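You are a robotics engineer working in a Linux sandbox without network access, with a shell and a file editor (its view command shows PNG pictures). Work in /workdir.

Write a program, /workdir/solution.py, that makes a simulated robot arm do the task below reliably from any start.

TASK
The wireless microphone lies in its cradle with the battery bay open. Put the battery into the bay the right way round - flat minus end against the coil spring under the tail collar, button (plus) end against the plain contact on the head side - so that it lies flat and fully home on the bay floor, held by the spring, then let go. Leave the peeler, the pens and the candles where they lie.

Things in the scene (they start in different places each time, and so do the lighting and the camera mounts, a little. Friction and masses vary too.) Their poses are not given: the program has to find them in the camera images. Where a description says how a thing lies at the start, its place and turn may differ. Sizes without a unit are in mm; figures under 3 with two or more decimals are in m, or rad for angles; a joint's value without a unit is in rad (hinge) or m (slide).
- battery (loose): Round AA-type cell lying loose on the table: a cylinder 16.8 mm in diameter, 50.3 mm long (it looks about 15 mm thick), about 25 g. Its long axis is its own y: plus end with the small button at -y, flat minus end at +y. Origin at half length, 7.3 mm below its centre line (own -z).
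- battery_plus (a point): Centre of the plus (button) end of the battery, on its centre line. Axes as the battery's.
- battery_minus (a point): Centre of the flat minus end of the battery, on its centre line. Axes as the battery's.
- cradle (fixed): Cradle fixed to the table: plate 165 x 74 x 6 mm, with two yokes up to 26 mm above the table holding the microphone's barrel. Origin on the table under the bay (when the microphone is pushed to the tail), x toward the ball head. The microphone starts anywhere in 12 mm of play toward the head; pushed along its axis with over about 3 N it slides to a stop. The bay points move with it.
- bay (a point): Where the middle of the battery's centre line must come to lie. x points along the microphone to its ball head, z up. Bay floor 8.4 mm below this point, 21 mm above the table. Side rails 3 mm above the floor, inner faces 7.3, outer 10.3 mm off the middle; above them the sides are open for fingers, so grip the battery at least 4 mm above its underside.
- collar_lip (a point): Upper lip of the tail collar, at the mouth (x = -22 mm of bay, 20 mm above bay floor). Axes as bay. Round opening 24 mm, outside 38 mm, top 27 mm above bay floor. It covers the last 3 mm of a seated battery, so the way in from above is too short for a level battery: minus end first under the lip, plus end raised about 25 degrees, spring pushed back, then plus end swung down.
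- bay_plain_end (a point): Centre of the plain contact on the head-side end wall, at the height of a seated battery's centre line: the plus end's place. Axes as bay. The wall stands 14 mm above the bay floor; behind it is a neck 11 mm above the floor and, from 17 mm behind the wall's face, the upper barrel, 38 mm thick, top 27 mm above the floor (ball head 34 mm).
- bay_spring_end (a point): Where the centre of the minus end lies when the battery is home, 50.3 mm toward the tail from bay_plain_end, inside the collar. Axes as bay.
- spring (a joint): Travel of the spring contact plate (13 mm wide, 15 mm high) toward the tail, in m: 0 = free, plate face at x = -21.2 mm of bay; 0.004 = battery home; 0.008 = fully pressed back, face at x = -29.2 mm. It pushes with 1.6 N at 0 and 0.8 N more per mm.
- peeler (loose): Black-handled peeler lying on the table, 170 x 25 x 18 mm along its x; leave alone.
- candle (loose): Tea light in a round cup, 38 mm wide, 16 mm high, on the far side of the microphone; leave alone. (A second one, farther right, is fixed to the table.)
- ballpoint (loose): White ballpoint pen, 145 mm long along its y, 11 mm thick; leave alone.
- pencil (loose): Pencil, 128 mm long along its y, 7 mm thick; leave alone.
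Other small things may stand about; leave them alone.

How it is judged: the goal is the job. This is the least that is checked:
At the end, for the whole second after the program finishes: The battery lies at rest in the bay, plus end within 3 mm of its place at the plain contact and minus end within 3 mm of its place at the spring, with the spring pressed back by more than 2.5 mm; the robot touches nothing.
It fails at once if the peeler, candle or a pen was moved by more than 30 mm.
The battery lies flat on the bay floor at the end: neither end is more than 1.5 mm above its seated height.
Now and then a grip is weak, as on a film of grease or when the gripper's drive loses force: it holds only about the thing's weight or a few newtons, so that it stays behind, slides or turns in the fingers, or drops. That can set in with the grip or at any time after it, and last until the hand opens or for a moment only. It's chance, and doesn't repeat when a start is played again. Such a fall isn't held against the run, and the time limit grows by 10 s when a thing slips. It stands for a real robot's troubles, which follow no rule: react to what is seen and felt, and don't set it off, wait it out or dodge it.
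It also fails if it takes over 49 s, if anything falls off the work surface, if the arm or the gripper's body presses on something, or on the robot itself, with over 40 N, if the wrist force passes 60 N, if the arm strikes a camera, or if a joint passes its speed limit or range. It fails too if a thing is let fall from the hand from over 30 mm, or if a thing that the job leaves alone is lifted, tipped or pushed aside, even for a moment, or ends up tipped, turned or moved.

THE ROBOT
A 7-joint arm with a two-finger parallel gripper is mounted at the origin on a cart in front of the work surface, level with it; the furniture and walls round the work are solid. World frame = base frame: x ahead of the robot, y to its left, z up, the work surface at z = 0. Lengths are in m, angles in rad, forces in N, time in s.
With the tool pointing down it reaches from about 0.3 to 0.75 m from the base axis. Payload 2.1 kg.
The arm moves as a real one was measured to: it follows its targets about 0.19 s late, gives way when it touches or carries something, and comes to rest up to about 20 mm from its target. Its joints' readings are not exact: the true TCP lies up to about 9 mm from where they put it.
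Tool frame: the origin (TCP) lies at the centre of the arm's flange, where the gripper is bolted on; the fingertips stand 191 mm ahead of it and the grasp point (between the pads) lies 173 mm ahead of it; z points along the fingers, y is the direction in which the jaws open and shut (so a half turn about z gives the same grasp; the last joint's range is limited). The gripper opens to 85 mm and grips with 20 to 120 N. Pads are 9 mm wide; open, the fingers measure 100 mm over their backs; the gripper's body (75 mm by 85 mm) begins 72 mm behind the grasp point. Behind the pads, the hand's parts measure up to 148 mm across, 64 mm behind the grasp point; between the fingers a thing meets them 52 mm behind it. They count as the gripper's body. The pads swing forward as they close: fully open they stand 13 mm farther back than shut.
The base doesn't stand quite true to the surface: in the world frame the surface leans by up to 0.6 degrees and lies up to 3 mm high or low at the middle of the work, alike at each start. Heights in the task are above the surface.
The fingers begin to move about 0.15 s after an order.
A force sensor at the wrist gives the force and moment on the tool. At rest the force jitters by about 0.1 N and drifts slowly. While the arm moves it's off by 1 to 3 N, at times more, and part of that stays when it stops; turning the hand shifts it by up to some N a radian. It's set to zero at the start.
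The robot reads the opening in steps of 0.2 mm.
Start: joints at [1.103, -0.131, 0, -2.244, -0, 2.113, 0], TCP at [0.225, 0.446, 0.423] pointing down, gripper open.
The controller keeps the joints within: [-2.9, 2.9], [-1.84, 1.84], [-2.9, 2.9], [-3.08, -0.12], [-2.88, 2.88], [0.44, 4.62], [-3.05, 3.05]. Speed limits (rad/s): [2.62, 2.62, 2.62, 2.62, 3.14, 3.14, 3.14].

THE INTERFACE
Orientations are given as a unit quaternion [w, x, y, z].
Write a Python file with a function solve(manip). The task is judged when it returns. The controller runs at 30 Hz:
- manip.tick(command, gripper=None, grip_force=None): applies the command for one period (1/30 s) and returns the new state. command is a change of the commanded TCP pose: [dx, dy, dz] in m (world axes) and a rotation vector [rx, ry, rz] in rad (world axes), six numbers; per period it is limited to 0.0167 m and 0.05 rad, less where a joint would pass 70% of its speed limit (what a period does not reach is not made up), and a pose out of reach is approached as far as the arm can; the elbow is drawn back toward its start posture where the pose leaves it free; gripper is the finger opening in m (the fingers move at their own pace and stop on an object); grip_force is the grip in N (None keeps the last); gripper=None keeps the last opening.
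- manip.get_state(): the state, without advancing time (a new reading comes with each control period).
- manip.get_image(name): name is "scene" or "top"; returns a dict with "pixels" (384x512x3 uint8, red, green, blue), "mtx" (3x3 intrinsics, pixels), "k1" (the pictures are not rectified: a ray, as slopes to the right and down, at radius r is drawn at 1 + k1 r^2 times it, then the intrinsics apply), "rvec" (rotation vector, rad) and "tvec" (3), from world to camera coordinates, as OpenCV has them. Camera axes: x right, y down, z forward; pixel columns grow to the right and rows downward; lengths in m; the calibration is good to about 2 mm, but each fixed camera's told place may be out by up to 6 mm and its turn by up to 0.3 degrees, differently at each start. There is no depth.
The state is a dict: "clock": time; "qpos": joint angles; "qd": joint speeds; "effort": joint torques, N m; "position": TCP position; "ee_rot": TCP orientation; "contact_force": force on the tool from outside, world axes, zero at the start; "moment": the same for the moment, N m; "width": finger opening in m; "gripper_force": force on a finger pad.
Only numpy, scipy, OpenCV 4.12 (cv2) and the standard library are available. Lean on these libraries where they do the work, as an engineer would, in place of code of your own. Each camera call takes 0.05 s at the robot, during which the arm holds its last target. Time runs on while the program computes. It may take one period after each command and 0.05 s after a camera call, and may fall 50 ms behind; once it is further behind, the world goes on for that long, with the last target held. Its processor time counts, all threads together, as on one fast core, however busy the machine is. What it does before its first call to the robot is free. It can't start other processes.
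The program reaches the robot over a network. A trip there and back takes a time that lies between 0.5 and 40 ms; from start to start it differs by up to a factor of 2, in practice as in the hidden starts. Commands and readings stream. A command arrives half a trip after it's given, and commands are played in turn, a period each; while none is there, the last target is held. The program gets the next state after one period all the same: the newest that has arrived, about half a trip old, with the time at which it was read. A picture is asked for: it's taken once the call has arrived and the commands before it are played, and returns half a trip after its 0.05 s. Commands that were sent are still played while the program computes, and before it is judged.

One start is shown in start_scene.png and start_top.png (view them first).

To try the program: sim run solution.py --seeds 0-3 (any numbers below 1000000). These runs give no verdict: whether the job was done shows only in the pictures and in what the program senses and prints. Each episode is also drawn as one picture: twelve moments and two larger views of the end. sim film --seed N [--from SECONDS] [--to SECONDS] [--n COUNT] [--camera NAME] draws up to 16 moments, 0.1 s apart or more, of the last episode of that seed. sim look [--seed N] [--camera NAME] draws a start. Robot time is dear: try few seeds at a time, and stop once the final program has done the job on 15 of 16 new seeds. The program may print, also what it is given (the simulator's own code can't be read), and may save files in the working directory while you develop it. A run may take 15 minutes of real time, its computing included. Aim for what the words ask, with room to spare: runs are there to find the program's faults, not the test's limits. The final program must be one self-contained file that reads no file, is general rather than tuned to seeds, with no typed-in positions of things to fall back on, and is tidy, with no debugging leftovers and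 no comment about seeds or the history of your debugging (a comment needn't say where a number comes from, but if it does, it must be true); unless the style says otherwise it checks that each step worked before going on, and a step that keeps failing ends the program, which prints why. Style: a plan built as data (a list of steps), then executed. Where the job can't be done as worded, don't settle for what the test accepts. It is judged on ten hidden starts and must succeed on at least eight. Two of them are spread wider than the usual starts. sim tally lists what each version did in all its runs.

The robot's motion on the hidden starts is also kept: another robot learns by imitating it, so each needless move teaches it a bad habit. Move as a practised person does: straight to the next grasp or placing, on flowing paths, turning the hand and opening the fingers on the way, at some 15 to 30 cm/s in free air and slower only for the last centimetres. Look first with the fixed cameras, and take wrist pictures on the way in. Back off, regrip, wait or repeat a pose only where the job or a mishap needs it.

View /workdir/start_scene.png

View /workdir/start_top.png

```bash
cd /workdir; ls -la; sim --help; sim run --help; sim film --help; sim look --help; nproc; python3 -c "import cv2,scipy,numpy;print(cv2.__version__,scipy.__version__,numpy.__version__)"
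```

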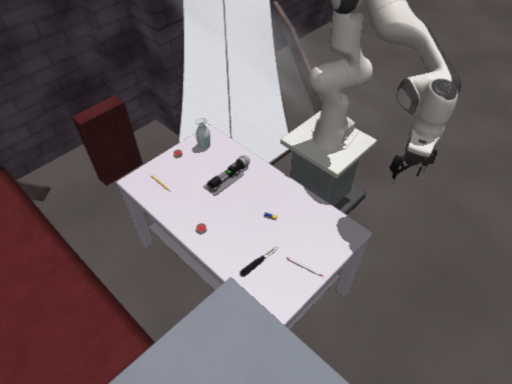

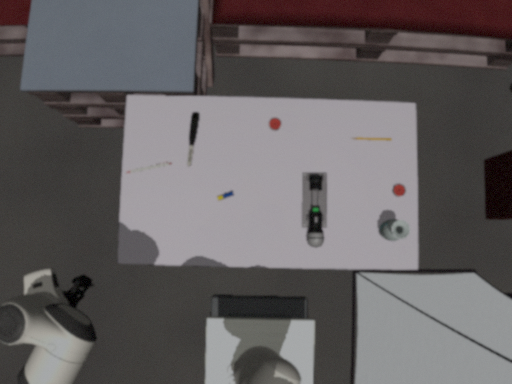

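```text
total 512
drwxr-xr-x  3 agent agent   4096 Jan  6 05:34 .
drwxr-xr-x 23 root  root    4096 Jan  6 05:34 ..
drwxr-xr-x  2 agent agent   4096 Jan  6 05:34 pics
-rw-r--r--  1 agent agent 239037 Jan  1  1970 start_scene.png
-rw-r--r--  1 agent agent 267817 Jan  1  1970 start_top.png
usage: sim [-h] {run,look,film,tally} ...

positional arguments:
  {run,look,film,tally}

options:
  -h, --help            show this help message and exit
usage: sim run [-h] [--seeds SEEDS] [--film] program

positional arguments:
  program

options:
  -h, --help     show this help message and exit
  --seeds SEEDS
  --film
usage: sim film [-h] [--seed SEED] [--from START] [--to STOP] [--n N]
                [--camera CAMERA]

options:
  -h, --help       show this help message and exit
  --seed SEED
  --from START
  --to STOP
  --n N
  --camera CAMERA
usage: sim look [-h] [--seed SEED] [--camera CAMERA]

options:
  -h, --help       show this help message and exit
  --seed SEED
  --camera CAMERA
4
4.12.0 1.16.1 2.3.5
```

```bash
cd /workdir; mkdir -p data; cat > grab.py <<'E'
import pickle,time,os,numpy as np
def solve(manip):
    s=manip.get_state()
    print(s)
    d={'state':s}
    for n in ('scene','top'):
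        d[n]=[manip.get_image(n) for i in range(4)]
        print({k:v for k,v in d[n][0].items() if k!='pixels'})
    print(manip.get_state()['clock'])
    k=len([f for f in os.listdir('data') if f.startswith('g')])
    pickle.dump(d,open('data/g%d.pkl'%k,'wb'))
E
sim run grab.py --seeds 0-0; ls data pics; sim tally
```

```text
seed 0: ran (1.77 s)
  peaks (forces smoothed over 0.04 s; joint_speed as a share of its limit): {'wrist_N': 0.04, 'joint_speed': 0.0}
  printed:
    {'clock': 0.0, 'qpos': array([ 1.10297011e+00, -1.28363718e-01,  5.84827219e-05, -2.24483554e+00,
           -7.21618978e-08,  2.11258406e+00,  5.75967341e-05]), 'qd': array([-0.00100065, -0.0002971 , -0.00055419,  0.00017463,  0.00046573,
            0.00131962,  0.00021714]), 'effort': array([ 4.92317143e-02, -2.68460449e+01, -5.90378292e-02,  2.35311854e+01,
            6.85589476e-01,  2.50767155e+00, -1.56358147e-02]), 'position': array([0.22544905, 0.44629256, 0.42081858]), 'ee_rot': array([ 0.00102181,  0.85174564,  0.52395189, -0.00165366]), 'contact_force': array([0., 0., 0.]), 'moment': array([-0.00192328, -0.00124405, -0.00289292]), 'gripper_force': 0.0, 'width': 0.085466}
    {'mtx': array([[400.02239703,   0.        , 251.90500348],
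           [  0.        , 400.02239703, 196.60799943],
           [  0.        ,   0.        ,   1.        ]]), 'k1': -0.0033646830633704034, 'rvec': array([ 1.06709802,  2.50208934, -0.94593842]), 'tvec': array([ 0.3525558 , -0.25805749,  1.77211189])}
    {'mtx': array([[464.78498705,   0.        , 260.89588526],
           [  0.        , 464.78498705, 186.78935384],
           [  0.        ,   0.        ,   1.        ]]), 'k1': -0.13348388413445142, 'rvec': array([ 2.17206498, -2.16566012,  0.12199397]), 'tvec': array([0.04106125, 0.56074439, 1.31284844])}
    0.475
1 run
data:
g0.pkl

pics:
version 1, grab.py: 1 runs, on seeds 0; peak wrist force 0 N, highest fall 0 mm, largest shift of a thing to be left alone 0 mm
The program as it stands hasn't run.
```

```bash
cd /workdir; sim look --seed 1; sim look --seed 1 --camera top; ls pics; cat > v.py <<'E'
import pickle,cv2,numpy as np
d=pickle.load(open('data/g0.pkl','rb'))
for n in('scene','top'):
    ims=[i['pixels'] for i in d[n]]
    print(np.std(ims[0].astype(float)-ims[1])/1.414)
    cv2.imwrite(f'/tmp/{n}.png',cv2.resize(ims[0][...,::-1],None,fx=2.5,fy=2.5,interpolation=cv2.INTER_CUBIC))
    R=cv2.Rodrigues(d[n][0]['rvec'])[0];print(-R.T@d[n][0]['tvec'],R)
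E
python3 v.py
```

View /tmp/top.png

View /tmp/scene.png

```text
picture: /workdir/pics/look_1.png
picture: /workdir/pics/look_2.png
look_1.png
look_2.png
0.8724794127938612
[1.20908439 0.70491572 1.17152832] [[-0.69604733  0.71784927 -0.01451017]
 [ 0.54790745  0.51798917 -0.65687491]
 [-0.46402106 -0.46516626 -0.75385994]]
1.6241655776254502
[0.41711509 0.04963344 1.36500654] [[ 0.00266014 -0.99998152  0.00546641]
 [-0.99426924 -0.00322908 -0.1068562 ]
 [ 0.10687188 -0.00515083 -0.99425946]]
```

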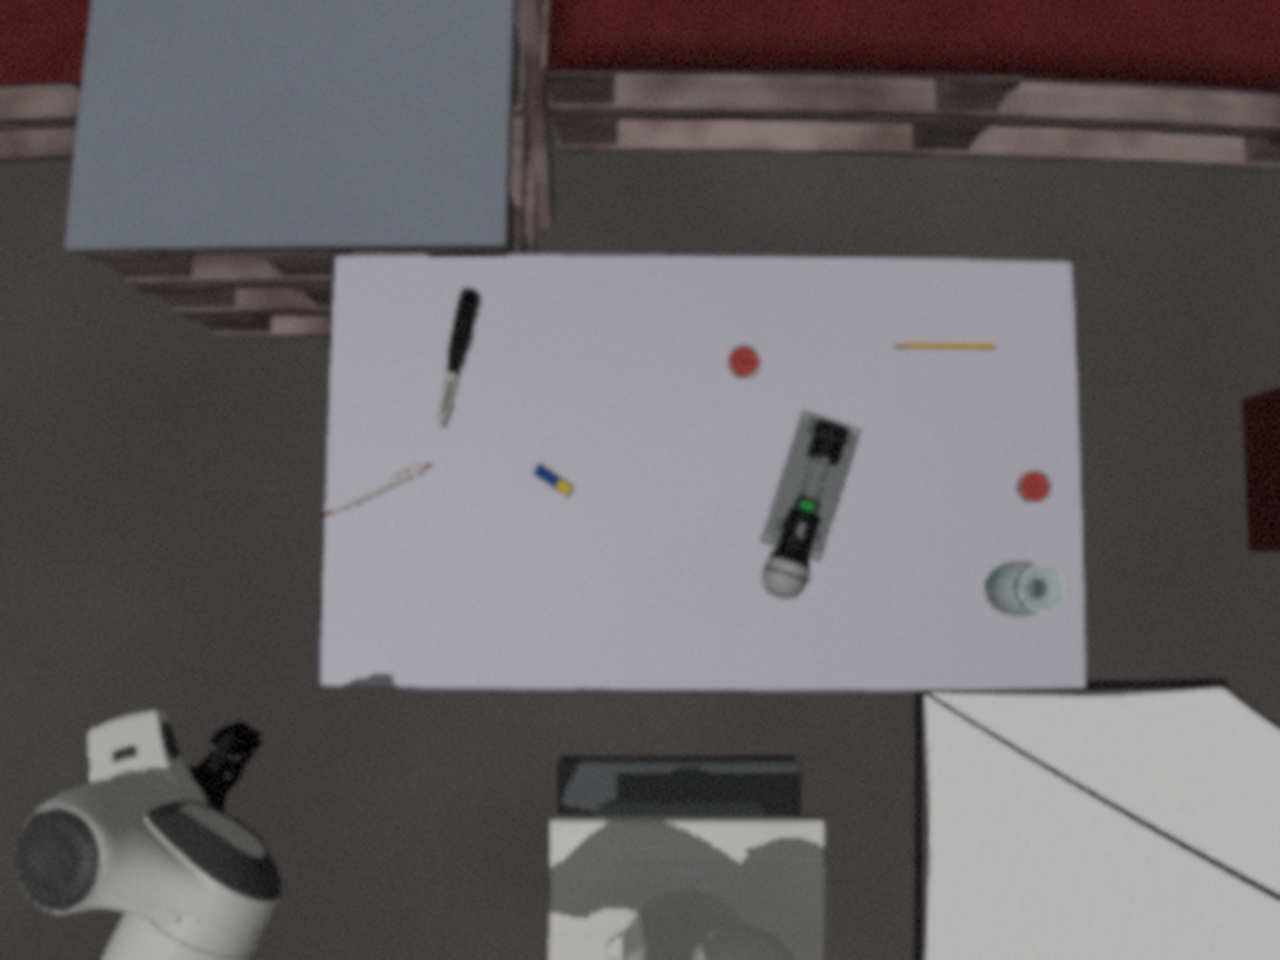

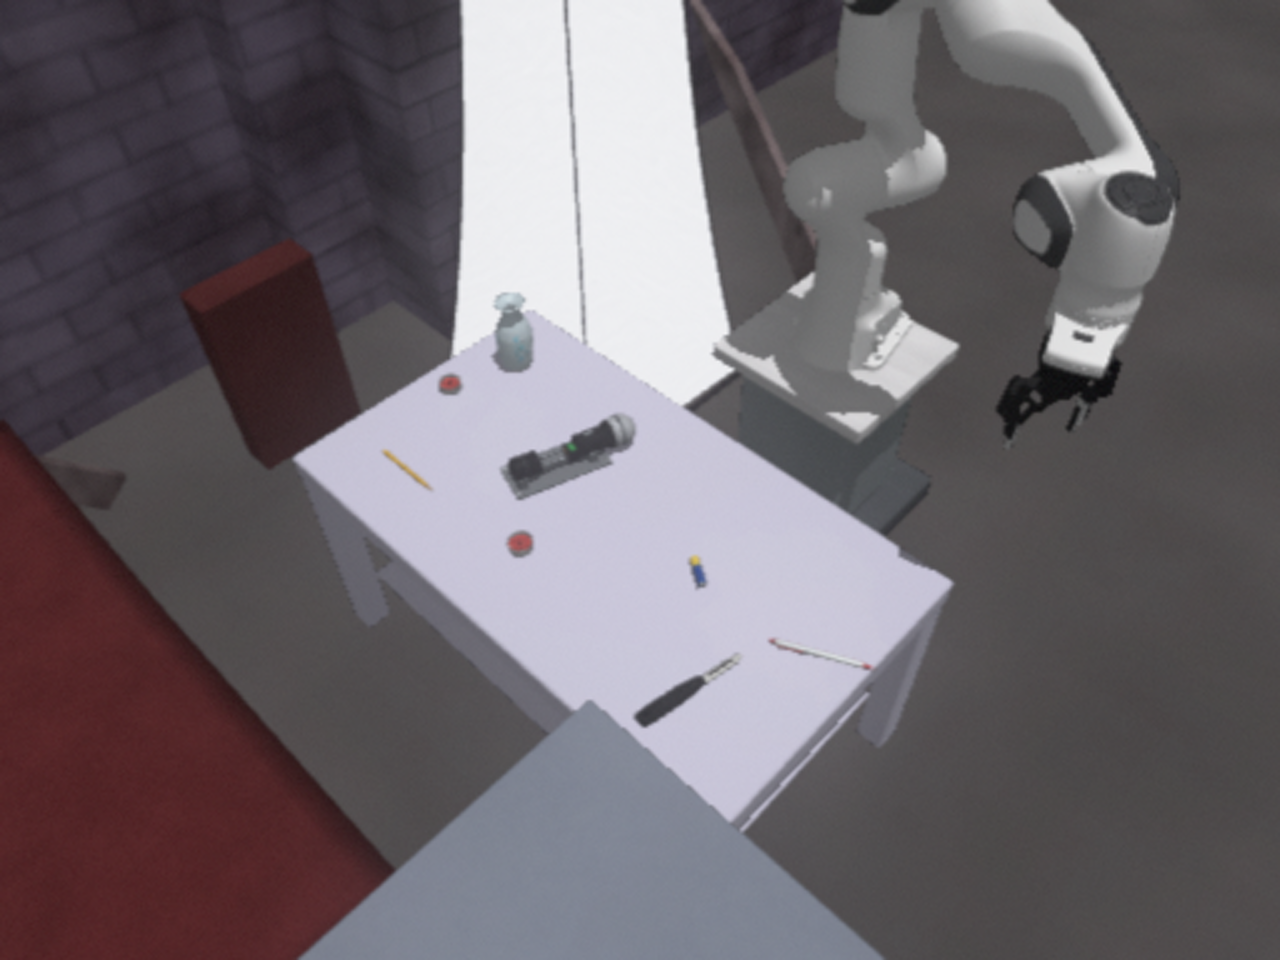

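View /workdir/pics/look_1.png

```bash
cd /workdir; sim look --seed 1 --camera foo; python3 -c "
import cv2
for i in (1,2):print(cv2.imread(f'pics/look_{i}.png').shape)"; sim film --seed 0 --n 2; sim tally
```

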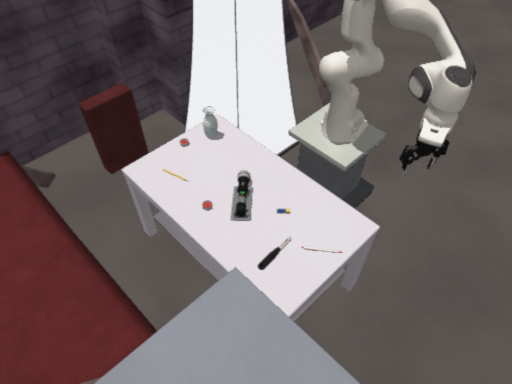

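```text
(384, 512, 3)
(384, 512, 3)
picture: /workdir/pics/part_0_0.png
version 1, grab.py: 1 runs, on seeds 0; peak wrist force 0 N, highest fall 0 mm, largest shift of a thing to be left alone 0 mm
The program as it stands hasn't run.
refused: cameras: scene, top
```

View /workdir/pics/part_0_0.png

```bash
cd /workdir; mkdir -p looks; for s in 2 3 4 5 6 7 8 9 10 11 12 13; do for c in top scene; do p=$(sim look --seed $s --camera $c | sed 's/picture: //'); mv $p looks/${c}_$s.png; done; done; python3 -c "
import cv2,numpy as np
ims=[cv2.imread(f'looks/top_{s}.png')[70:300,100:460] for s in range(2,14)]
cv2.imwrite('/tmp/m.png',np.vstack([np.hstack(ims[i:i+4]) for i in (0,4,8)]))
ims=[cv2.imread(f'looks/scene_{s}.png')[90:340,90:400] for s in range(2,14)]
cv2.imwrite('/tmp/m2.png',np.vstack([np.hstack(ims[i:i+4]) for i in (0,4,8)]))"
```

View /tmp/m.png

View /tmp/m2.png

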